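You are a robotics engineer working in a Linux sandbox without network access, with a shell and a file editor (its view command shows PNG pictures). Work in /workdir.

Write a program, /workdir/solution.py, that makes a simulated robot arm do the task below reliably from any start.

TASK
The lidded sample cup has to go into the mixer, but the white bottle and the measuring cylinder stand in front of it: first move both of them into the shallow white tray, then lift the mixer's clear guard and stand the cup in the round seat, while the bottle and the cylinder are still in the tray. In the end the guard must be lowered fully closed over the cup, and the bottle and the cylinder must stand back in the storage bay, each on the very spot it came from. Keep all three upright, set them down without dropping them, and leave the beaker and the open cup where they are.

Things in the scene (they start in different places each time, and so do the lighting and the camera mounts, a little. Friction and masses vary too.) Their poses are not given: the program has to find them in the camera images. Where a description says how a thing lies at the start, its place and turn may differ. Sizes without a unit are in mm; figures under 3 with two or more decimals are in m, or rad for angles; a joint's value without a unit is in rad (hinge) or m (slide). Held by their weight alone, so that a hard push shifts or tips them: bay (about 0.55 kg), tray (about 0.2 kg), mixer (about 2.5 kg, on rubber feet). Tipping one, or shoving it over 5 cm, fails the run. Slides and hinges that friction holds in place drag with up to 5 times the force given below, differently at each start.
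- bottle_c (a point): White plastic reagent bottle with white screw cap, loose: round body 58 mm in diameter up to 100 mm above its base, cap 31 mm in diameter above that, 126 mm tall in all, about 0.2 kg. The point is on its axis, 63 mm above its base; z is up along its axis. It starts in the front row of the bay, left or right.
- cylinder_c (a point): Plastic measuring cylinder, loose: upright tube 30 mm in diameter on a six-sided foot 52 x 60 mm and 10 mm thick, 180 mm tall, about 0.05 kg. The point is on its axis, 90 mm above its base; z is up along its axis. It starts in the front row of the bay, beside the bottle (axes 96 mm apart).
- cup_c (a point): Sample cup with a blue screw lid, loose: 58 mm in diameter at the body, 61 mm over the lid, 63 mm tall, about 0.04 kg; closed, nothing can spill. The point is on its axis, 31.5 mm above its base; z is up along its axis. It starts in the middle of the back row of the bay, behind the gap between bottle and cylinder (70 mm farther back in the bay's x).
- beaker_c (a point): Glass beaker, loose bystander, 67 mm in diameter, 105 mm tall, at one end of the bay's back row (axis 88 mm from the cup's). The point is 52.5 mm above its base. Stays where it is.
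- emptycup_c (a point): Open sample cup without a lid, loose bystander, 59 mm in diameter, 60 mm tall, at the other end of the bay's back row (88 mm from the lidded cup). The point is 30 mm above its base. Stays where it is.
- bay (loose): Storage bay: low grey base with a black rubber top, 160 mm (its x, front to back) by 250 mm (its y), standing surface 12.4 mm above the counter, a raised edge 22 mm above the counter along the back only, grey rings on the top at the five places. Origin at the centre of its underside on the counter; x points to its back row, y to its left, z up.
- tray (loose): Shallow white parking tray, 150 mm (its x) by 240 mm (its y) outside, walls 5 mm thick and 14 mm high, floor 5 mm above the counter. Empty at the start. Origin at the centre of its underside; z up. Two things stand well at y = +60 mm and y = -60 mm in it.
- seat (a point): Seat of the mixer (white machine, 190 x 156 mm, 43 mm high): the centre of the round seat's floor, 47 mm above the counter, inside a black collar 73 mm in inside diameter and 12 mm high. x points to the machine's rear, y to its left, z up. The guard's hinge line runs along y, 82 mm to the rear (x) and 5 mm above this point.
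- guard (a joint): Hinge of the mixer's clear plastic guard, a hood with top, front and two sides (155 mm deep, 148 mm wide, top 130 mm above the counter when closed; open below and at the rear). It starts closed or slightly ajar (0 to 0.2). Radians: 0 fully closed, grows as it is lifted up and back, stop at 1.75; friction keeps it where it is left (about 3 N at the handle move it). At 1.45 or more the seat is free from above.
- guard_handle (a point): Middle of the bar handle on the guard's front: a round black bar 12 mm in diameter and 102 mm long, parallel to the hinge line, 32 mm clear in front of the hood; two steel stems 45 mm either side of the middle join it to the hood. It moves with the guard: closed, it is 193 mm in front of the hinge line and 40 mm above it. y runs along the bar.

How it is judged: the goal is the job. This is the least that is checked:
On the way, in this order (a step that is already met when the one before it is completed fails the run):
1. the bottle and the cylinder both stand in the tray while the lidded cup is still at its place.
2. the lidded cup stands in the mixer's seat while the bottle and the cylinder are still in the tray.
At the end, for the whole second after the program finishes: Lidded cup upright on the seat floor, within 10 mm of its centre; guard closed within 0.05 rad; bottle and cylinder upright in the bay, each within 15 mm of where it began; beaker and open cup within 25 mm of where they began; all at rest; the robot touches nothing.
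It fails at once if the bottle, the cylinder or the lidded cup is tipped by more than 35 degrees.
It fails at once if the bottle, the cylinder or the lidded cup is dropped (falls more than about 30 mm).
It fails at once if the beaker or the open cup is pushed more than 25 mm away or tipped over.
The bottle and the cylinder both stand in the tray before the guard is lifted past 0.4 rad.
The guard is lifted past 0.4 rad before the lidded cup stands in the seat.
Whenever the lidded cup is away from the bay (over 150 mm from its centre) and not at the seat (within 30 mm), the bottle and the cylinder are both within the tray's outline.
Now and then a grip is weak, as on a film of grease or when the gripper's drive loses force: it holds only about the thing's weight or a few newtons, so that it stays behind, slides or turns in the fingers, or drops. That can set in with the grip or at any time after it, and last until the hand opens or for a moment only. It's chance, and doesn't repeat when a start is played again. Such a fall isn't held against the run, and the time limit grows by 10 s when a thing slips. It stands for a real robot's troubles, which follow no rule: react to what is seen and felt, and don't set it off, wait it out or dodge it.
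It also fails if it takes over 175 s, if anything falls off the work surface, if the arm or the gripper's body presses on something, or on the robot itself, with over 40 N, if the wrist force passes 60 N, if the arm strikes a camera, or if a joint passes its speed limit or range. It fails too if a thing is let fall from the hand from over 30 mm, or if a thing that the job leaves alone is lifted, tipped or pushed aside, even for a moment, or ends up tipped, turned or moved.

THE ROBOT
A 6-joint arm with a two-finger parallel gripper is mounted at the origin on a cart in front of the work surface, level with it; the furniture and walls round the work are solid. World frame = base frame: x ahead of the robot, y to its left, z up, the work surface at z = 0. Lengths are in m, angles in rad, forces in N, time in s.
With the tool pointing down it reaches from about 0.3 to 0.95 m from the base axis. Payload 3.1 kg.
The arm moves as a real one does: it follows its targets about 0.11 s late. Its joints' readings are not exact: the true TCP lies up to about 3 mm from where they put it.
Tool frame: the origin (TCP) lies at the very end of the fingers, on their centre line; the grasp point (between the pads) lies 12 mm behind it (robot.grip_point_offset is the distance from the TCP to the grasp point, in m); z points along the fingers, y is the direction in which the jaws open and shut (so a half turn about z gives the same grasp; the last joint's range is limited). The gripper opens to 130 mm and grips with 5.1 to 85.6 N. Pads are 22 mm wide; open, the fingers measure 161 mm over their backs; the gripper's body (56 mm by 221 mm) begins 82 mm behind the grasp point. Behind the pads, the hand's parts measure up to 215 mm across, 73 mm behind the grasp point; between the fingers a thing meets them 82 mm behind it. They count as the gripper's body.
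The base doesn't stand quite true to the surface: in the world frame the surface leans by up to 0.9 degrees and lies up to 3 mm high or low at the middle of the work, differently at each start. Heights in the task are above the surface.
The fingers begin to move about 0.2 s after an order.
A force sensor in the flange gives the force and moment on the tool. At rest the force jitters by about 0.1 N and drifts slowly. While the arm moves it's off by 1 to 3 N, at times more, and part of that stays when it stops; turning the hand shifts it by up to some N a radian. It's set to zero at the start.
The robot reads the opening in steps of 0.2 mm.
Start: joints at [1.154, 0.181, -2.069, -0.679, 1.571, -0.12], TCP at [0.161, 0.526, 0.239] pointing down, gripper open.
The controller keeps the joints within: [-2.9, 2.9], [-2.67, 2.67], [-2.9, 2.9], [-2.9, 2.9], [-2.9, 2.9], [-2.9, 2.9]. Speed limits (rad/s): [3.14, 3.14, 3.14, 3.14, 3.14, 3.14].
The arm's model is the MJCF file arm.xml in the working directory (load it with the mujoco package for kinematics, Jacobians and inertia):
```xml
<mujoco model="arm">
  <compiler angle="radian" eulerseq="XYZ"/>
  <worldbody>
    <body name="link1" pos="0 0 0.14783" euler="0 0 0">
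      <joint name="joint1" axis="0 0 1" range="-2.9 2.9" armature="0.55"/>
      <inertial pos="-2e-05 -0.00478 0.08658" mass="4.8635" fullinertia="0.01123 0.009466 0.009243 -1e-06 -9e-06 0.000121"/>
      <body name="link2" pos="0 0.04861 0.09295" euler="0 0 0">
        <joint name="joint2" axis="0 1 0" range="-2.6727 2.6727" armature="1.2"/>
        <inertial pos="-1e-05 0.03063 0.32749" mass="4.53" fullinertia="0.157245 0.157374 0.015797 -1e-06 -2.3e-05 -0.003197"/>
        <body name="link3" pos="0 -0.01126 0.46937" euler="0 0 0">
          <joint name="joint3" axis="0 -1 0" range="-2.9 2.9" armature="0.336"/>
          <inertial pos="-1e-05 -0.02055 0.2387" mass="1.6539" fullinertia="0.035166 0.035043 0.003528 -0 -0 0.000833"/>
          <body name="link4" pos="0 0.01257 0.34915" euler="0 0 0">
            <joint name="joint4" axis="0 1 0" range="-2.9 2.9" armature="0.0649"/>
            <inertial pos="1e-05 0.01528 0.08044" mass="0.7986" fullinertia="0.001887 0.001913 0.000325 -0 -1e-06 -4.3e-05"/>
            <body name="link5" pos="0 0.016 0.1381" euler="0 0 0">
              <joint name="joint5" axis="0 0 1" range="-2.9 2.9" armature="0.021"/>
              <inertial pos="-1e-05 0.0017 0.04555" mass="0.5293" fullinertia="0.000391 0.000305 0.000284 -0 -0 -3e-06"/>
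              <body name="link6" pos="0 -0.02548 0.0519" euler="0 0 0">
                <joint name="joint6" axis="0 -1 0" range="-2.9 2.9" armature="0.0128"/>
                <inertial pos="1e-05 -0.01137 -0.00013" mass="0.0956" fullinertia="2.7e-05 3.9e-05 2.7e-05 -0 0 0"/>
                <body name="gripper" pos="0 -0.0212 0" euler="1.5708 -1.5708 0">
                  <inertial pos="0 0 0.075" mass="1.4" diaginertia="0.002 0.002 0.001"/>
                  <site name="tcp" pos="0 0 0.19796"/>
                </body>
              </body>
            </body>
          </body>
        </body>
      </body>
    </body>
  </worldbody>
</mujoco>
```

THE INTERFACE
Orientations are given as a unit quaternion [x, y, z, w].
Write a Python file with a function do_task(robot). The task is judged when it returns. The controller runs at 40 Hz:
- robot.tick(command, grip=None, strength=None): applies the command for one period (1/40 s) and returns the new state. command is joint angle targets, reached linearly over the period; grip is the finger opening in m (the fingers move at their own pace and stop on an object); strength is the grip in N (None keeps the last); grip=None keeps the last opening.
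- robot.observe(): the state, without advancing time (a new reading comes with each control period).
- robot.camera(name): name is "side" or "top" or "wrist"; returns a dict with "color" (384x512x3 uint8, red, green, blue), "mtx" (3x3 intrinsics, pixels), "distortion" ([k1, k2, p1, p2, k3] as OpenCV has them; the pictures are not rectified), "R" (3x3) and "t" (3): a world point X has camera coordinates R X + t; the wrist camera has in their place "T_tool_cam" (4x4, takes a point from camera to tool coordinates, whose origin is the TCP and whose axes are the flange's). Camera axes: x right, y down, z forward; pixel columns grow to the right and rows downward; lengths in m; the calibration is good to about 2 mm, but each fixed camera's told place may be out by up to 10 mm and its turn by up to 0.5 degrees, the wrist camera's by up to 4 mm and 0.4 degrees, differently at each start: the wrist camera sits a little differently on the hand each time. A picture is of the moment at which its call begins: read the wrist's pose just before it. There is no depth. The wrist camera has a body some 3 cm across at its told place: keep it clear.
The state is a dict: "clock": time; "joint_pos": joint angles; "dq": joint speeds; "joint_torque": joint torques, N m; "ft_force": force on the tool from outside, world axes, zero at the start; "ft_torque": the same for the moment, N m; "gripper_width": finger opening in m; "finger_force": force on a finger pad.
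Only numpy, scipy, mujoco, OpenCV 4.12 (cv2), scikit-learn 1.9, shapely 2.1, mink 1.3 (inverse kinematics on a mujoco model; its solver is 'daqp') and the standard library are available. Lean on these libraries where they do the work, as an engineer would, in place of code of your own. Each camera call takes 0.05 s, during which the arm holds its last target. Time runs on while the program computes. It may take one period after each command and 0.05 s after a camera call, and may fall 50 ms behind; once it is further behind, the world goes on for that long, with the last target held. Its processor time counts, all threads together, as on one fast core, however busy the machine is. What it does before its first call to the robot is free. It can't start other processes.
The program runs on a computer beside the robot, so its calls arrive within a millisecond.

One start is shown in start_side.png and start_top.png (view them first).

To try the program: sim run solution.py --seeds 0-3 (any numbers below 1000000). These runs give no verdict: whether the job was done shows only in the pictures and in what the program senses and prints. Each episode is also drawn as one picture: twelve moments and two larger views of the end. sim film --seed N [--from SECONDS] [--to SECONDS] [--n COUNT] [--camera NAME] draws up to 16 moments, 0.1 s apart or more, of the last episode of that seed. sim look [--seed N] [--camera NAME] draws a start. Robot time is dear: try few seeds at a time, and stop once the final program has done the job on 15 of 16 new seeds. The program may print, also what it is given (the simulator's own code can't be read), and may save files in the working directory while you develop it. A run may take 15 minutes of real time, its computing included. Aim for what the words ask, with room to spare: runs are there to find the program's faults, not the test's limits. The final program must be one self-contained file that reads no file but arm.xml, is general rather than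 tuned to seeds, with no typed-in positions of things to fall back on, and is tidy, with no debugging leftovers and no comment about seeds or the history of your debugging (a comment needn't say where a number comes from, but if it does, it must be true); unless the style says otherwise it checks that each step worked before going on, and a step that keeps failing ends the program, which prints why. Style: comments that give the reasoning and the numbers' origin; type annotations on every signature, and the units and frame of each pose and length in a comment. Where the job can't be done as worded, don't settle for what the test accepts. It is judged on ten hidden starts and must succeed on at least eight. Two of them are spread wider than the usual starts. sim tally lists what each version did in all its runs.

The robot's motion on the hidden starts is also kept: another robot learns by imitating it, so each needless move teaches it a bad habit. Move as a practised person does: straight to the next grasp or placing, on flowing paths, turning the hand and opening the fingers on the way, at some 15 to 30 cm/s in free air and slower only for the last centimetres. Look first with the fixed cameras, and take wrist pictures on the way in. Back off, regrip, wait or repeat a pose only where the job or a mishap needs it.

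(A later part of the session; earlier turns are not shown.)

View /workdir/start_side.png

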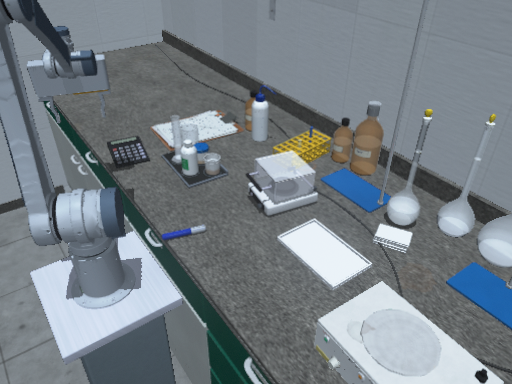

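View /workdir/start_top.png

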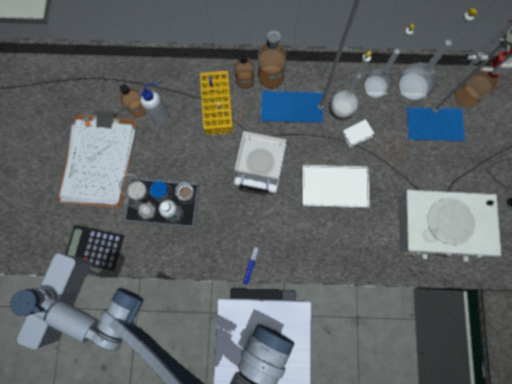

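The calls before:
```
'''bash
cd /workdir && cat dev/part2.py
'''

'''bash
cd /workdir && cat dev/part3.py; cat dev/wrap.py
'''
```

```text


# --------------------------------------------------------------------------------------------
# Moving. A hand pose is (x, y, z, yaw, lean_x, lean_y): the TCP in the world (m), the heading
# of the tool's x axis (the camera's side), and a rotation vector about world x and y that leans
# the hand away from pointing straight down (rad).
# --------------------------------------------------------------------------------------------
PERIOD = 1 / 40  # s
JOINT_SPEED = 2.2  # cap on commanded joint speed, 70 % of the limit, rad/s
FREE_SPEED, CARRY_SPEED, TOUCH_SPEED = 0.29, 0.24, 0.02  # m/s
TURN_SPEED = 1.6  # rad/s
WRIST_RANGE = 2.72  # how far the last joint may be turned at a grasp, of its 2.9 rad
ACCELERATION = 0.7  # m/s^2


def hand_frame(pose: Array) -> Array:
    """4x4 tool pose in the world (m) of a hand pose."""
    return rigid((pose[4], pose[5], 0), pose[:3]) @ rigid((0, 0, pose[3])) @ rigid((np.pi, 0, 0))


def smoothstep(u: Array) -> Array:
    """Rises from 0 to 1 as u does, starting and ending level."""
    u = np.clip(u, 0, 1)
    return u * u * (3 - 2 * u)


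def elbow_room(poses: Array) -> Array:
    """How much nearer (m) the fourth joint could come to the shoulder at hand poses (..., 6).
    Lengths are from arm.xml; at 0.165 m between the two, the elbow is at the end of its range."""
    x, y, z, _, lean_x, lean_y = np.moveaxis(poses, -1, 0)
    x, y = x + 0.2447 * lean_y, y - 0.2447 * lean_x  # where the fifth joint's axis meets the sixth's
    z = z + 0.2447 * np.cos(np.hypot(lean_x, lean_y))
    out = np.sqrt(np.maximum(x * x + y * y - 0.066 ** 2, 1e-4))
    pitch = (lean_x * y - lean_y * x) / np.hypot(x, y)
    return np.hypot(np.maximum(out - 0.19 * np.cos(pitch), 0), z - 0.19 * np.sin(pitch) - 0.2408) - 0.165


def bearing(at: Array) -> Array:
    """The yaw (rad) at which the last joint is at zero with the hand down at world `at` (..., 2+; m)."""
    x, y = at[..., 0], at[..., 1]
    return np.arctan2(y, x) - np.arcsin(0.066 / np.maximum(np.hypot(x, y), 0.066))


class Arm:
    """The robot, driven in hand poses."""

    def __init__(self, robot: Any) -> None:
        model = mujoco.MjModel.from_xml_path("arm.xml")
        self.target, self.sensed = mink.Configuration(model), mink.Configuration(model)
        self.reach = mink.FrameTask("tcp", "site", position_cost=1.0, orientation_cost=0.3)
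        self.limits = [mink.ConfigurationLimit(model, min_distance_from_limits=0.03)]
        self.robot = robot
        self.state = robot.observe()
        self.target.update(np.array(self.state["joint_pos"]))
        tool = self.tool()
        yaw = np.arctan2(tool[1, 0], tool[0, 0])
        self.pose = np.array([*tool[:3, 3], yaw, tool[1, 2], -tool[0, 2]])  # as last commanded
        self.opening, self.strength = self.width, 20.0  # as last ordered, m and N
        self.forces: list[Array] = []  # one for each period, world, N
        self.forget_forces()

    @property
    def width(self) -> float:
        """Measured opening of the fingers, m."""
        return self.state["gripper_width"]

    def tool(self, ago: float = 0.0) -> Array:
        """Measured 4x4 tool pose in the world (m), now or a short time `ago` (s)."""
        self.sensed.update(np.array(self.state["joint_pos"]) - ago * np.array(self.state["dq"]))
        return self.sensed.get_transform_frame_to_world("tcp", "site").as_matrix()

    def forget_forces(self) -> None:
        """Start the record of forces afresh, so that a load just let go of is not taken for the zero."""
        self.forces = [np.array(self.state["ft_force"])] * 14

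    def push(self) -> Array:
        """The last two periods' force on the tool (2, 3; world, N) over that of the moment before.
        Only such changes mean anything: the sensor's zero wanders as the hand moves and turns."""
        return self.forces[-2:] - np.median(self.forces[-14:-4], 0)

    def step(self, pose: Optional[Array] = None) -> None:
        """Command a hand pose (None: the last) for one period, or more if the joints need longer."""
        before = self.target.q
        if pose is not None:
            self.pose = pose.copy()
            self.reach.set_target(mink.SE3.from_matrix(hand_frame(pose)))
            for _ in range(3):
                speed = mink.solve_ik(self.target, [self.reach], 1.0, "daqp", 1e-7, limits=self.limits)
                self.target.integrate_inplace(speed, 1.0)
            if np.linalg.norm(self.reach.compute_error(self.target)[:3]) > 0.01:
                raise Failure(f"the arm cannot reach {pose[:3].round(3)}")
        change = self.target.q - before
        periods = max(1, int(np.ceil(np.abs(change).max() / (JOINT_SPEED * PERIOD))))
        for k in range(1, periods + 1):
            self.state = self.robot.tick(before + change * k / periods, self.opening, self.strength)
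            self.forces.append(np.array(self.state["ft_force"]))

    def wait(self, done: Callable[[], bool], limit: float) -> bool:
        """Hold still until `done`, for at most `limit` s. Returns whether it came about."""
        for _ in range(round(limit / PERIOD)):
            if done():
                return True
            self.step()
        return done()

    def picture(self) -> Picture:
        """A wrist picture, with the tool pose read just before it."""
        self.state = self.robot.observe()
        shot, tool = self.robot.camera("wrist"), self.tool()
        return Picture(shot, tool, (tool - self.tool(0.01)) / 0.01, self.width)


@dataclass(frozen=True)
class Obstacle:
    """An upright block standing on the counter, with rounded corners."""
    frame: Array  # 4x4 world pose of the middle of its footprint, m
    half: tuple[float, float]  # half length of its straight sides along the frame's x and y, m
    radius: float  # of its corners, m
    height: float  # m


def clearance(poses: Array, parts: Array, obstacles: Sequence[Obstacle]) -> Array:
    """Gap (m) between the hand at poses (..., 6) and the nearest obstacle. Each part is an upright
    post: (tool x, y, z of its lower end, radius), m. Gaps in height count double, being better known."""
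    poses, parts = poses.astype(np.float32)[..., None], parts.astype(np.float32)
    x, y, z, yaw, lean_x, lean_y = np.moveaxis(poses, -2, 0)
    part_x, part_y, part_z, part_radius = np.moveaxis(parts, -1, 0)
    cos, sin = np.cos(yaw), np.sin(yaw)
    dx, dy, dz = cos * part_x + sin * part_y, sin * part_x - cos * part_y, -part_z
    x, y, z = x + dx + lean_y * dz, y + dy - lean_x * dz, z + dz + lean_x * dy - lean_y * dx
    gap = np.full(x.shape, 1.0, np.float32)
    for obstacle in obstacles:
        (cos, _, _, ox), (sin, _, _, oy), (_, _, _, oz) = obstacle.frame[:3].tolist()
        dx, dy = x - ox, y - oy
        u = np.maximum(np.abs(cos * dx + sin * dy) - obstacle.half[0], 0)
        v = np.maximum(np.abs(cos * dy - sin * dx) - obstacle.half[1], 0)
        aside = np.sqrt(u * u + v * v) - obstacle.radius - part_radius
        gap = np.minimum(gap, np.maximum(aside, 2 * (z - oz - obstacle.height)))
    return gap.min(-1)


@dataclass(frozen=True)
class End:
    """One end of a move."""
    pose: Array  # hand pose
    straight: float  # length run along the fingers' direction there, m
    front: float  # world heading of the open side of the fixture there, rad
    parts: Array  # the hand's shape there, as `clearance` takes it


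def curve_basis(samples: int) -> Array:
    """Weights (samples, 6) of the six control points of a clamped cubic B-spline."""
    return BSpline(np.r_[0, 0, 0, np.linspace(0, 1, 4), 1, 1, 1], np.eye(6), 3)(np.linspace(0, 1, samples))


COARSE_BASIS, FINE_BASIS = curve_basis(30), curve_basis(150)


def plan(start: End, goal: End, obstacles: Sequence[Obstacle], floor: float, height_cost: float) -> Array:
    """Hand poses (n, 6) along the cheapest curve. The TCP travels no lower than world z `floor` (m);
    each metre of height above that costs `height_cost` metres of path."""
    ends = (start, goal)
    backs = [-hand_frame(end.pose)[:3, 2] for end in ends]
    clear = [end.pose[:3] + back * end.straight for end, back in zip(ends, backs)]
    highest = max(clear[0][2], clear[1][2], floor)
    levels = np.r_[floor, highest + np.array([0, 0.02, 0.05, 0.08, 0.12, 0.17, 0.24])]
    detours = (0, 0.06, 0.12, 0.2)
    level, rise, inset, *detour = np.array(list(product(levels, (0.012, 0.05), (0.03, 0.3), detours, detours))).T
    halves = []
    for k, end in enumerate(ends):
        lifted = clear[k] + backs[k] * rise[:, None] * (end.straight > 0)
        bend = (lifted + (clear[1 - k] - clear[k]) * inset[:, None] * [1, 1, 0]
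                + detour[k][:, None] * [np.cos(end.front), np.sin(end.front), 0])
        bend[:, 2] = np.maximum(lifted[:, 2], level)
        halves.append([np.broadcast_to(clear[k], lifted.shape), lifted, bend])
    controls = np.stack(halves[0] + halves[1][::-1], 1)

    def along(points: Array) -> tuple[Array, Array]:
        """Hand poses on curves (..., n, 3; world, m), turning in mid-way, and the steps' lengths (m)."""
        steps = np.linalg.norm(np.diff(points, axis=-2, prepend=points[..., :1, :]), axis=-1)
        run = np.cumsum(steps, -1)
        turned = smoothstep((run / (run[..., -1:] + 1e-9) - 0.08) / 0.8)[..., None]
        poses = np.concatenate([points, start.pose[3:] + turned * (goal.pose[3:] - start.pose[3:])], -1)
        poses[..., 3] = np.clip(poses[..., 3], bearing(points) - 2.83, bearing(points) + 2.83)
        return poses, steps

    poses, steps = along(COARSE_BASIS @ controls)
    early = np.linspace(0, 1, len(COARSE_BASIS))[:, None, None] < 0.4
    gap, room = clearance(poses, np.where(early, start.parts, goal.parts), obstacles), elbow_room(poses)
    # It is worth a detour not to pass within 35 mm of a thing or 20 mm of the elbow's limit, and
    # not to swing out over the counter's edge, where a slip would end on the floor.
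    edge = np.minimum(0.3, poses[:, [0, -1], 0].min())
    risk = (20 * np.maximum(1 - gap / 0.035, 0) ** 2 + 5 * np.maximum(1 - room / 0.02, 0) ** 2
            + 40 * np.maximum(edge - poses[..., 0], 0))
    height = (steps * np.maximum(poses[..., 2] - floor, 0)).sum(1) / steps.sum(1)
    cost = (steps * (1 + risk)).sum(1) + height_cost * height
    run = np.cumsum(steps, 1)
    for spare, least in ((gap, 0.006), (room, 0.0)):
        # The ends are given and may be tighter, but the curve must draw away from what is near there.
        near_ends = np.minimum(spare[:, :1] + 0.1 * run, spare[:, -1:] + 0.1 * (run[:, -1:] - run)) - 0.004
        cost[(spare < np.minimum(least, near_ends)).any(1)] = np.inf
    if np.isinf(cost.min()):
        raise Failure(f"no clear path to {goal.pose[:3].round(3)}")
    curve = along(FINE_BASIS @ controls[cost.argmin()])[0]
    return np.vstack([np.linspace(start.pose, curve[0], 20), curve, np.linspace(curve[-1], goal.pose, 40)])


def timed(path: Array, speed: float, creep: float = 0.0) -> tuple[Array, Array]:
    """A path's hand poses for each period, and the distance (m) left at each. It runs from rest to
    rest at up to `speed` (m/s), easing off on the way in; the last `creep` m go at touching speed."""
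    steps = np.linalg.norm(np.diff(path, axis=0) * [1, 1, 1, *[speed / TURN_SPEED] * 3], axis=1)
    run = np.r_[0, np.cumsum(steps)]
    at = np.linspace(0, run[-1], max(int(run[-1] / 0.001), 4))
    points = np.stack([np.interp(at, run, column) for column in path.T], 1)
    ds = max(at[1], 1e-9)
    bend = np.linalg.norm(np.gradient(np.gradient(gaussian_filter1d(points[:, :3], 4, 0, mode="nearest"),
                                                  ds, axis=0), ds, axis=0), axis=1)
    left = run[-1] - at
    limit = np.minimum(speed, np.sqrt(1.5 * ACCELERATION / np.maximum(bend, 1e-6)))
    limit = np.minimum(limit, (TOUCH_SPEED if creep else 0.05) + 4.0 * np.maximum(left - creep, 0))
    limit[[0, -1]] = 0
    # The fastest profile under the limit with bounded acceleration: v^2 changes by at most 2 a ds.
    ramp = 2 * ACCELERATION * at
    square = np.minimum(np.minimum.accumulate(limit ** 2 - ramp) + ramp,
                        np.minimum.accumulate((limit ** 2 + ramp)[::-1])[::-1] - ramp)
    pace = np.sqrt(np.maximum(square, 0))
    clock = np.r_[0, np.cumsum(2 * ds / (pace[1:] + pace[:-1] + 1e-9))]
    done = np.interp(np.arange(-PERIOD, clock[-1] + 2 * PERIOD, PERIOD), clock, at)
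    done = gaussian_filter1d(done, 1.5, mode="nearest")
    done[-1] = run[-1]
    return np.stack([np.interp(done, at, column) for column in points.T], 1), run[-1] - done
```

```text


# --------------------------------------------------------------------------------------------
# The job
# --------------------------------------------------------------------------------------------
@dataclass(frozen=True)
class Grip:
    """How a vessel is taken from above."""
    height: float  # of the vessel, m
    radius: float  # its greatest, m
    broad_to: float  # height up to which it is that broad, m
    overlap: float  # how far the fingertips come down past its top, m
    width: float  # between the pads when they hold it, m
    opening: float  # of the fingers, going in and out, m
    strength: float  # N


# The pads lie fully on the vessel, and no deeper: one that slips then comes free of the fingers
# before it reaches the counter, instead of being dragged over. The grips hold ten times the weight
# and more, yet would slide before the wrist's 60 N if a vessel were pressed down.
GRIPS = {
    "cylinder": Grip(0.180, 0.030, 0.010, 0.025, 0.030, 0.058, 15.0),
    "bottle": Grip(0.126, 0.029, 0.100, 0.021, 0.031, 0.054, 20.0),
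    "cup": Grip(0.063, 0.031, 0.063, 0.025, 0.058, 0.086, 15.0),
}
CARRY_HEIGHT = 0.042  # a carried base above the counter: clears the tray's wall even after a slide, m
PRESS = 0.009  # how far below the expected touch the hand may go feeling for it, m
BAR_DEPTH = 0.015  # of the handle behind the fingertips: it rolls towards them as the guard turns, m
BAR_WIDTH, BAR_OPENING = 0.012, 0.034  # the rear finger must fit the 32 mm gap to the hood, m
BAR_STRENGTH, BAR_SPEED = 25.0, 0.17  # holds the hinge's worst drag of 15 N; N and m/s
GUARD_OPEN = 1.62  # between 1.45 (seat free) and the stop at 1.75, rad
ATTEMPTS = 4
NEARBY = grid((0.009, 0.001), (0.009, 0.001))  # offsets in x and y at which a vessel is sought, m

Event = tuple[float, Callable[[], Any]]  # what to do when this much of a move is left, m


class Job:
    """The task's steps, on top of the arm and the estimate of the scene."""

    def __init__(self, robot: Any) -> None:
        self.arm, self.scene = Arm(robot), Scene()
        survey(self.scene, Picture(robot.camera("top")))
        self.unseen = {*FIXTURES, *VESSELS}  # what the wrist camera has not yet measured where it is
        self.origins: dict[str, Array] = {}  # where each vessel was first taken from, bay frame, m
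        self.exit = 0.0  # how far the hand must back out straight from where it is, m
        self.front = np.pi  # world heading of the open side of the fixture the hand is at, rad

    # ---- what is where ----

    def support(self, at: Array) -> tuple[Optional[str], float]:
        """The fixture under world point `at` (None: bare counter) and its standing height, m."""
        for fixture, half, height in (("bay", (0.08, 0.125), BAY_TOP), ("tray", (0.075, 0.12), TRAY_FLOOR),
                                      ("mixer", (0.1, 0.078), SEAT_FLOOR)):
            local = apply(np.linalg.inv(self.scene.pose(fixture)), np.array([at[0], at[1], 0]))
            if (np.abs(local[:2]) < half).all():
                return fixture, height + self.scene[fixture][3]
        return None, 0.0

    def heading(self, fixture: Optional[str]) -> float:
        """World heading of a fixture's x axis (None: the counter's), rad."""
        return self.scene[fixture][2] if fixture else 0.0

    def obstacles(self, without: Optional[str] = None) -> list[Obstacle]:
        """Everything that the hand or its load must clear, but for the vessel named."""
        scene = self.scene
        bay, mixer = scene.pose("bay"), scene.pose("mixer")
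        found = [Obstacle(bay, (0.08, 0.125), 0, BAY_TOP),
                 Obstacle(scene.pose("tray"), (0.075, 0.12), 0, 0.014),
                 Obstacle(mixer @ rigid(shift=(-0.005, 0, 0)), (0.1, 0.078), 0, 0.043),
                 Obstacle(mixer, (0, 0), 0.043, SEAT_FLOOR + 0.012)]
        # Either end of the back row may hold the beaker (105 mm tall, with a lip and a spout).
        found += [Obstacle(bay @ rigid(shift=(BACK_ROW, y, 0)), (0, 0), 0.038, BAY_TOP + 0.105)
                  for y in (-BACK_Y, BACK_Y)]
        for shape in SHAPES:
            if shape.body == "guard":
                corners = apply(rigid((0, scene["guard"][0], 0), HINGE), shape.vertices)
                low, high = corners.min(0), corners.max(0)
                found.append(Obstacle(mixer @ rigid(shift=((low[0] + high[0]) / 2, 0, 0)),
                                      ((high[0] - low[0]) / 2, high[1]), 0, high[2]))
        for vessel, grip in GRIPS.items():
            if vessel not in (scene.held, without):
                found += [Obstacle(scene.pose(vessel), (0, 0), grip.width / 2, grip.height),
                          Obstacle(scene.pose(vessel), (0, 0), grip.radius, grip.broad_to)]
        return found

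    def parts(self, opening: float, load: Optional[str] = None) -> Array:
        """Fingers at `opening` (m), camera, gripper body and the held `load`, as `clearance` takes them."""
        finger = opening / 2 + 0.007
        parts = [(0, -finger, 0, 0.011), (0, finger, 0, 0.011), (0.069, 0.02, -0.16, 0.025)]
        parts += [(0, y, -0.085, 0.033) for y in np.linspace(-0.085, 0.085, 5)]
        if load:
            parts.append((0, 0, self.scene[load][2] + 0.008, GRIPS[load].radius))  # with room to slide
        return np.array(parts)

    # ---- looking ----

    def look(self, picture: Optional[Picture] = None) -> set[str]:
        """Refine all that a wrist picture shows. Returns the names of the shapes found where expected."""
        scene, picture = self.scene, picture or self.arm.picture()
        groups = {"bay": ["bay"], "tray": ["tray"], "mixer": ["mixer", "guard"]}
        for vessel in VESSELS:
            fixture = self.support(scene[vessel])[0]
            # The lid's colour is lost behind the lowered hood.
            if vessel != scene.held and (fixture != "mixer" or scene["guard"][0] > 1.2):
                groups.setdefault(fixture or vessel, []).append(vessel)
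        found = set()
        for name, bodies in groups.items():
            if np.linalg.norm(scene[name][:2] - picture.tool[:2, 3]) > 0.3:
                continue
            start, first_sight = scene.mean, name in self.unseen and name in FIXTURES
            if first_sight:
                free = scene.slot[name][:2]
                reach = min(3.5 * np.sqrt(scene.cov[free, free].max()), 0.04)
                start = scene.search(picture, bodies, free, grid((reach, 0.002), (reach, 0.002)))
            for vessel in (v for v in VESSELS if v in bodies and v in self.unseen):
                start = scene.search(picture, [vessel], scene.slot[vessel][:2], NEARBY, start)
            fit = scene.fit(picture, bodies, start)
            # A stretch of one edge could be matched anywhere, so a first sighting needs more.
            if fit.share() > 0.55 and fit.in_view >= (40 if first_sight else 16):
                scene.accept(fit)
                found |= {shape for shape in fit.matched if fit.share(shape) >= 0.5}
                self.unseen -= {name} & set(FIXTURES) | {v for v in bodies if TOPS.get(v) in found}
        return found

    def glances(self, path: Array, until: float) -> list[Event]:
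        """A look at each fixture not yet measured, where the path shows the most of it, if that is
        while more than `until` (m) of the path is left."""
        left = np.r_[np.cumsum(np.linalg.norm(np.diff(path[::-1, :3], axis=0), axis=1))[::-1], 0]
        stations = np.flatnonzero(left > until)[::-6]
        events = []
        for fixture in (f for f in FIXTURES if f in self.unseen and len(stations)):
            points = apply(self.scene.pose(fixture), box(np.linspace(-0.09, 0.09, 5), np.linspace(-0.1, 0.1, 5), (0.06,)))
            rays = np.array([apply(np.linalg.inv(hand_frame(path[k])), points) for k in stations]) - [0.069, 0.02, -0.178]
            x, y = rays[..., 0] / rays[..., 2], rays[..., 1] / rays[..., 2]
            shown = ((-0.42 < x) & (x < 0.26) & (np.abs(y) < 0.68)).mean(1)  # the view clear of the hand
            if shown.max() >= 0.6:
                events.append((left[stations[shown.argmax()]], self.look))
        return events

    def check_hold(self, picture: Picture) -> None:
        """Measure how far down the held vessel has slid, if its top is no longer where it was."""
        scene, vessel = self.scene, self.scene.held
        scene.reset(vessel, scene[vessel], [0.0005, 0.0005, 0.001])
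        if scene.fit(picture, [vessel], windows=(3, 2)).share() > 0.7:
            return
        scene.loosen(vessel, [0.001, 0, 0.015])
        slides = np.arange(-0.004, GRIPS[vessel].overlap, 0.001)[:, None]
        fit = scene.fit(picture, [vessel], scene.search(picture, [vessel], scene.slot[vessel][2:], slides))
        slide = (fit.state[scene.slot[vessel]] - scene[vessel])[2]
        if fit.share() > 0.7 and slide > 0.002:
            print(f"the {vessel} has slid {1000 * slide:.0f} mm in the fingers")
            scene.accept(fit)

    def seek(self, body: str, guesses: Sequence[Array], sigma: Sequence[float], offsets: Array) -> bool:
        """Search a wrist picture for a body that has moved, within `offsets` of each guess at its
        state, which is good to `sigma` (all as laid out in Scene.PRIOR). Returns whether it was found."""
        scene, picture = self.scene, self.arm.picture()
        fits = []
        for guess in guesses:
            scene.reset(body, guess, sigma)
            free = scene.slot[body][:offsets.shape[1]]
            fit = scene.fit(picture, [body], scene.search(picture, [body], free, offsets))
            # A ring of the wrong size fits too, but only at the wrong height.
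            plausible = (np.abs(fit.state[scene.slot[body]] - guess) < 2.5 * np.array(sigma)).all()
            if plausible and fit.in_view >= 30 and fit.share() > 0.6 and fit.share(TOPS.get(body, "bar")) > 0.7:
                fits.append(fit)
        scene.reset(body, guesses[len(guesses) // 2], sigma)
        if fits:
            scene.accept(max(fits, key=lambda fit: fit.share() ** 3 * fit.in_view))
        return bool(fits)

    # ---- moving ----

    def route(self, goal: Array, straight: float, fixture: Optional[str], opening: float) -> Array:
        """Hand poses from here to hand pose `goal` at a fixture, the last `straight` m along the
        fingers, which are to have `opening` (m) by then."""
        scene, arm, load = self.scene, self.arm, self.scene.held
        floor = scene.on_counter(*(goal[:2] + arm.pose[:2]) / 2, 0)[2, 3]
        floor += CARRY_HEIGHT + scene[load][2] if load else 0.08
        start = End(arm.pose, self.exit, self.front, self.parts(max(arm.opening, arm.width), load))
        self.front = self.heading(fixture) + np.pi
        return plan(start, End(goal, straight, self.front, self.parts(opening, load)), self.obstacles(),
                    floor, 4.0 if load else 0.0)

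    def follow(self, path: Array, speed: float, goal: Optional[Callable[[], Array]] = None,
               events: Sequence[Event] = (), creep: float = 0.0,
               stop: Callable[[float], bool] = lambda left: False) -> bool:
        """Run along hand poses at up to `speed` (m/s), the last `creep` m slowly. After each event
        the path bends over to the latest `goal`. Returns whether `stop`, which is told the distance
        left (m), ended it early."""
        arm = self.arm
        arm.forget_forces()
        poses, left = timed(path, speed, creep)
        aim, events = path[-1], sorted(events, key=lambda event: -event[0])
        for k in range(len(poses)):
            arm.step(poses[k])
            if stop(left[k]):
                return True
            if np.linalg.norm(arm.push(), axis=1).min() > 15:
                arm.step(np.r_[arm.tool()[:3, 3], arm.pose[3:]])
                raise Mishap("the hand has bumped into something")
            if events and left[k] <= events[0][0]:
                events.pop(0)[1]()
                if goal is not None:
                    change, aim = goal() - aim, goal()
                    periods = np.clip(0.5 * (len(poses) - k), 1, 20)
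                    poses[k:] += smoothstep(np.arange(len(poses) - k) / periods)[:, None] * change
        return False

    def reach_for(self, goal: Callable[[], Array], straight: float, fixture: Optional[str],
                  opening: float, telling: Sequence[str]) -> None:
        """Take the empty hand to hand pose `goal`, setting the fingers to `opening` (m) on the way.
        One of the shapes `telling` must be seen where expected before the last `straight` m."""
        if fixture in self.unseen:
            straight += 0.035  # room to correct the top camera's error of up to 25 mm
        path = self.route(goal(), straight, fixture, opening)
        length = np.linalg.norm(np.diff(path[:, :3], axis=0), axis=1).sum()

        def set_fingers() -> None:
            self.arm.opening = opening

        def confirm() -> None:
            if self.look().isdisjoint(telling):
                raise Mishap(f"the {telling[0]} is not seen where it was expected")

        # The arm trails its command by some 15 mm here, so the last look falls just before the
        # straight part, when the hand no longer moves sideways and the picture is sharp.
        events = [(length - self.exit - 0.015, set_fingers), (straight - 0.005, confirm)]
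        events += self.glances(path, straight + 0.05)
        self.exit = 0.02
        self.follow(path, FREE_SPEED, goal, events)

    def back_out(self, distance: float) -> None:
        """Draw the hand back along its fingers by `distance`, m."""
        pose = self.arm.pose
        self.follow(np.linspace(pose, pose - np.r_[hand_frame(pose)[:3, 2] * distance, 0, 0, 0], 10), FREE_SPEED)
        self.exit = 0.0

    def upright(self, point: Array, yaw: float) -> Array:
        """Hand pose square to the counter with the TCP at `point` (world, m) and the given yaw (rad)."""
        _, slope_x, slope_y = self.scene["counter"]
        return np.array([*point, yaw, slope_y, -slope_x])

    def choose_yaw(self, point: Array, jaws: float, vessel: str) -> float:
        """The hand's yaw (rad) for a vessel with the TCP at `point` (world, m): jaws along world
        heading `jaws` (rad), or turned from it as far as neighbours or the last joint's range demand."""
        turns = np.radians(np.arange(-360, 360, 15))
        yaws = jaws + np.pi / 2 + turns
        poses = np.array([self.upright(point, yaw) for yaw in yaws])
        gap = clearance(poses, self.parts(GRIPS[vessel].opening), self.obstacles(without=vessel))
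        cost = np.abs(np.sin(turns)) + 0.2 * np.abs(yaws - self.arm.pose[3]) + 150 * np.maximum(0.012 - gap, 0)
        return yaws[np.where(np.abs(yaws - bearing(point)) < WRIST_RANGE, cost, np.inf).argmin()]

    def close(self, what: str, width: float, strength: float) -> None:
        """Close the fingers with `strength` (N) on a thing `width` (m) wide."""
        arm = self.arm
        arm.opening, arm.strength = 0.0, strength
        firm = arm.wait(lambda: arm.state["finger_force"] > 0.7 * strength, 1.0)
        arm.step()
        if abs(arm.width - width) > 0.005:
            raise Mishap(f"the fingers have missed the {what}")
        if not firm:
            raise Mishap(f"the grip on the {what} is weak")

    def release(self, opening: float) -> None:
        """Open the fingers to `opening` (m), and wait until they are most of the way there."""
        self.arm.opening = opening
        if not self.arm.wait(lambda: self.arm.width > opening - 0.012, 2.0):
            raise Failure("the fingers do not open")

    # ---- the vessels ----

    def pick(self, vessel: str) -> None:
        """Go to a standing vessel and grip it by its top."""
        scene, arm, grip = self.scene, self.arm, GRIPS[vessel]
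        fixture = self.support(scene[vessel])[0]
        tips = np.array([0, 0, grip.height - grip.overlap])  # vessel frame, m
        # Jaws front to back keep the fingers and the gripper's long body out of the rows.
        yaw = self.choose_yaw(apply(scene.pose(vessel), tips), self.heading(fixture), vessel)
        self.reach_for(lambda: self.upright(apply(scene.pose(vessel), tips), yaw),
                       grip.overlap + 0.012, fixture, grip.opening, [TOPS[vessel]])
        self.exit = grip.overlap  # one that stays behind is then free before the hand moves aside
        base = scene.pose(vessel)[:3, 3]
        self.origins.setdefault(vessel, apply(np.linalg.inv(scene.pose("bay")), base))
        self.close(vessel, grip.width, grip.strength)
        picture = arm.picture()
        x, _, z = apply(np.linalg.inv(picture.tool), base)
        scene.held = vessel
        # The fingers centre it in the tool's y, so this picture also tells the camera's place.
        scene.reset(vessel, [x, 0, z], [0.003, 0.003, 0.001])
        start = scene.search(picture, [vessel], scene.slot[vessel][:2], NEARBY)
        scene.reset(vessel, [x, 0, z], [0.002, 0.0004, 0.001])
        fit = scene.fit(picture, [vessel], start)
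        if fit.share() > 0.7:
            scene.accept(fit)

    def let_go(self, base: Array) -> None:
        """Open the fingers, and expect the vessel that was held to stand near world point `base` (m)."""
        scene, vessel = self.scene, self.scene.held
        self.exit = GRIPS[vessel].overlap - 0.008
        scene.held = None
        self.unseen.add(vessel)
        scene.reset(vessel, [*base[:2], self.support(base)[1]], [0.003, 0.003, 0.001])
        self.release(GRIPS[vessel].opening)

    def put(self, fixture: str, spot: Array) -> None:
        """Carry the held vessel to `spot` (fixture frame, m), feel for the surface and let go."""
        scene, arm, vessel = self.scene, self.arm, self.scene.held
        grip = GRIPS[vessel]
        # At the seat the jaws lie across the mixer, or the gripper's body would strike the guard.
        jaws = self.heading(fixture) + (np.pi / 2 if fixture == "mixer" else 0)
        yaw = self.choose_yaw(apply(scene.pose(fixture), spot + [0, 0, scene[vessel][2]]), jaws, vessel)

        def goal() -> Array:
            pose = self.upright(apply(scene.pose(fixture), spot), yaw)
            pose[:3] -= hand_frame(pose)[:3, :3] @ [scene[vessel][0], 0, scene[vessel][2] - PRESS]
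            return pose

        def check() -> None:
            picture = arm.picture()
            self.check_hold(picture)
            self.look(picture)

        def landed(left: float) -> bool:
            if arm.width < grip.width - 0.006:
                self.let_go(arm.tool()[:3, 3])
                raise Mishap(f"the {vessel} has slipped out of the fingers")
            # Higher up the hand still slows down, and the sensor is less to be trusted.
            lift = arm.push()[:, 2]
            return left < PRESS + 0.025 and (lift.min() > (2.5 if left < PRESS + 0.003 else 5) or lift[-1] > 9)

        straight = PRESS + (0.026 if fixture == "mixer" else 0.014)  # past the collar, or the wall
        path = self.route(goal(), straight, fixture, grip.width)
        self.exit = 0.015
        self.follow(path, CARRY_SPEED, goal, [(straight + 0.05, check)], PRESS + 0.001, landed)
        # The command runs ahead of the arm: take back what would only press harder.
        arm.step(np.r_[arm.pose[:2], arm.tool()[2, 3] + 0.0005, arm.pose[3:]])
        early = arm.tool()[2, 3] - goal()[2] - PRESS
        self.let_go(apply(arm.tool(), scene[vessel] * [1, 0, 1]))
        if early > 0.007:
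            raise Mishap(f"the {vessel} has touched down {1000 * early:.0f} mm early")
        if TOPS[vessel] not in self.look():
            raise Mishap(f"the {vessel} does not stand where it was let go")

    def find_again(self, vessel: str) -> None:
        """After a mishap: rise to where the camera sees the vessel's surroundings, and find it."""
        scene, arm, grip = self.scene, self.arm, GRIPS[vessel]
        self.release(max(grip.opening, arm.opening))
        near = scene[vessel].copy()
        view = self.upright(apply(scene.pose(vessel), np.array([0, 0, grip.height + 0.08])), arm.pose[3])
        view[:2] -= 0.025 * hand_frame(view)[:2, 0]  # towards the clear middle of the picture
        self.follow(self.route(view, 0.0, self.support(near)[0], grip.opening), FREE_SPEED)
        self.exit = 0.0
        places = near[:2] + grid((0.04, 0.04), (0.04, 0.04))
        guesses = [np.r_[place, self.support(place)[1]] for place in places]
        for _ in range(3):  # it may still be rocking
            if self.seek(vessel, guesses, [0.02, 0.02, 0.006], grid((0.026, 0.0013), (0.026, 0.0013))):
                return
            arm.wait(lambda: False, 0.3)
        raise Failure(f"the {vessel} is not to be seen standing; it may have fallen over")

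    def transfer(self, vessel: str, fixture: str, spot: Array, tolerance: float) -> None:
        """Make a vessel stand within `tolerance` (m) of `spot` (fixture frame, m)."""
        scene = self.scene
        for _ in range(ATTEMPTS):
            try:
                if scene.held is None:
                    self.pick(vessel)
                self.put(fixture, spot)
            except Mishap as mishap:
                print(mishap)
                if scene.held:
                    continue
                self.find_again(vessel)
            off = apply(np.linalg.inv(scene.pose(fixture)), scene.pose(vessel)[:3, 3]) - spot
            if np.hypot(off[0], off[1]) < tolerance and off[2] < 0.006:
                return
        raise Failure(f"the {vessel} could not be stood in the {fixture} in {ATTEMPTS} attempts")

    # ---- the guard ----

    def at_handle(self, angle: float, yaw: float, lean: float, give: Array = np.zeros(3)) -> Array:
        """Hand pose that holds the handle at a guard angle (rad), off its middle by `give` (guard
        frame, m). The hand leans `lean` (rad) away from the closed hood, and turns partly with it."""
        guard = self.scene.pose("mixer") @ rigid((0, angle, 0), HINGE)
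        pose = self.upright(apply(guard, HANDLE + give), yaw)
        pose[4:] += guard[:2, 1] * np.interp(angle, (0, GUARD_OPEN), (-lean, 0.15))
        pose[:3] += hand_frame(pose)[:3, 2] * BAR_DEPTH
        return pose

    def turn_guard(self, to: float) -> bool:
        """Take the handle, lead it to angle `to` (rad) and let go. Closing (to 0) goes on until the
        stop is felt; returns whether it was."""
        scene, arm = self.scene, self.arm
        closed = self.at_handle(0.0, 0.0, 0.0)
        yaw = min(self.heading("mixer") + np.array([1, -1]) * np.pi / 2,
                  key=lambda y: abs(y - arm.pose[3]) + 10 * (abs(y - bearing(closed)) > WRIST_RANGE))
        lean = next((l for l in (0.25, 0.2, 0.15, 0.1, 0.05) if elbow_room(self.at_handle(0.0, yaw, l)) > 0.02), 0.0)
        self.reach_for(lambda: self.at_handle(scene["guard"][0], yaw, lean), 0.035, "mixer", BAR_OPENING, ["bar", "hood"])
        self.close("handle", BAR_WIDTH, BAR_STRENGTH)
        unloaded = np.median(arm.forces[-8:-3], 0)  # from just before the pads met the bar
        radius = np.linalg.norm(HANDLE)
        arc = np.zeros((2, 6))
        arc[:, 0] = radius * np.array([scene["guard"][0], to if to else -0.07])
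        fixed = np.array([HANDLE / radius, (0, 1, 0)])  # the two directions in which the hinge is rigid
        give, stopped = np.zeros(3), False
        for angle in timed(arc, BAR_SPEED, 0.0 if to else 0.07 * radius)[0][:, 0] / radius:
            arm.step(self.at_handle(angle, yaw, lean, give))
            scene.reset("guard", [max(angle, 0)], [0.03])
            force = arm.forces[-1] - unloaded
            if abs(arm.width - BAR_WIDTH) > 0.006:
                raise Mishap("the handle has slipped out of the fingers")
            if np.linalg.norm(force) > 35:
                raise Mishap("the guard resists too much")
            # Give way there at 2 mm/s per N, so as not to drag the mixer; 3 N is the sensor's error.
            pull = fixed @ scene.pose("guard")[:3, :3].T @ force
            give += PERIOD * 0.002 * (pull - np.clip(pull, -3, 3)) @ fixed
            if not to and angle < 0.04 and arm.push()[:, 2].min() > 4:
                arm.step(self.at_handle(angle + 0.012, yaw, lean, give))  # take back the lag
                stopped = True
                break
        self.release(BAR_OPENING)
        scene.loosen("mixer", [0.001, 0.001, 0.005, 0])
        if self.look().isdisjoint(["bar", "hood"]):
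            raise Mishap("the guard is not where it was led")
        return stopped

    def set_guard(self, to: float) -> None:
        """Open the guard to angle `to` (rad), or close it fully (0)."""
        scene = self.scene
        for _ in range(ATTEMPTS):
            stopped = False
            try:
                stopped = self.turn_guard(to)
            except Mishap as mishap:
                print(mishap)
                self.release(BAR_OPENING)
                self.back_out(0.06)
                guesses = np.clip(scene["guard"] + grid((0.45, 0.15)), 0, 1.75)
                if not self.seek("guard", guesses, [0.1], grid((0.1, 0.005))):
                    raise Failure("the guard's handle is not to be seen") from mishap
            angle = scene["guard"][0]
            if angle > 1.53 if to else angle < (0.025 if stopped else 0.005):
                return
            print(f"the guard stands at {angle:.2f} rad")
        raise Failure(f"the guard could not be {'opened' if to else 'closed'} in {ATTEMPTS} attempts")

    def run(self) -> None:
        """The whole job."""
        # The tall cylinder leaves first, for the tray's far place, and returns last: the bottle
        # then never has to pass it.
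        far = np.sign(self.scene["tray"][1] - self.scene["bay"][1])
        self.transfer("cylinder", "tray", np.array([0, far * TRAY_Y, TRAY_FLOOR]), 0.02)
        self.transfer("bottle", "tray", np.array([0, -far * TRAY_Y, TRAY_FLOOR]), 0.02)
        self.set_guard(GUARD_OPEN)
        self.transfer("cup", "mixer", np.array([0, 0, SEAT_FLOOR]), 0.008)
        self.set_guard(0.0)
        for vessel in ("bottle", "cylinder"):
            self.transfer(vessel, "bay", self.origins[vessel], 0.006)
        self.back_out(0.07)


def do_task(robot: Any) -> None:
    """Do the job, or print why it had to be given up."""
    try:
        Job(robot).run()
        print("done")
    except (Failure, Mishap) as reason:
        print(f"given up: {reason}")

# ---- development wrapper ----
import pickle as _pk, time as _tm, traceback as _tb
_REC=dict(ticks=[],shots=[],fits=[],tops=[])
class _R:
    def __init__(s,r): s.r=r; s.st=None; s.grip_point_offset=r.grip_point_offset
    def observe(s): s.st=s.r.observe(); return s.st
    def tick(s,c,grip=None,strength=None):
        s.st=s.r.tick(c,grip,strength); _REC['ticks'].append(dict(s.st,cmd=np.array(c),grip=grip,strength=strength)); return s.st
    def camera(s,n):
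        c=s.r.camera(n); _REC['shots'].append((n,s.st['clock'],c)); return c
_fit=Scene.fit
def _f(self,picture,bodies,*a,**k):
    r=_fit(self,picture,bodies,*a,**k)
    i=[j for j,s in enumerate(_REC['shots']) if s[2]['color'] is picture.color][0]
    _REC['fits'].append(dict(shot=i,tool=picture.tool,rate=picture.rate,opening=picture.opening,bodies=tuple(bodies),before=self.mean.copy(),cov=self.cov.copy(),state=r.state.copy(),matched=r.matched,held=self.held))
    return r
Scene.fit=_f
_do=do_task
def do_task(robot):
    try: _do(_R(robot))
    except BaseException: print(_tb.format_exc()[-900:])
    finally:
        _REC['log']=globals().get('LOG')
        import zlib
        c=_REC['shots'][0][2]; n='data/run_%04x_%d.pkl'%(zlib.crc32(np.round(c['t'],3).tobytes())&0xffff,_tm.time()%100000)
        _pk.dump(_REC,open(n,'wb')); print(n)
```

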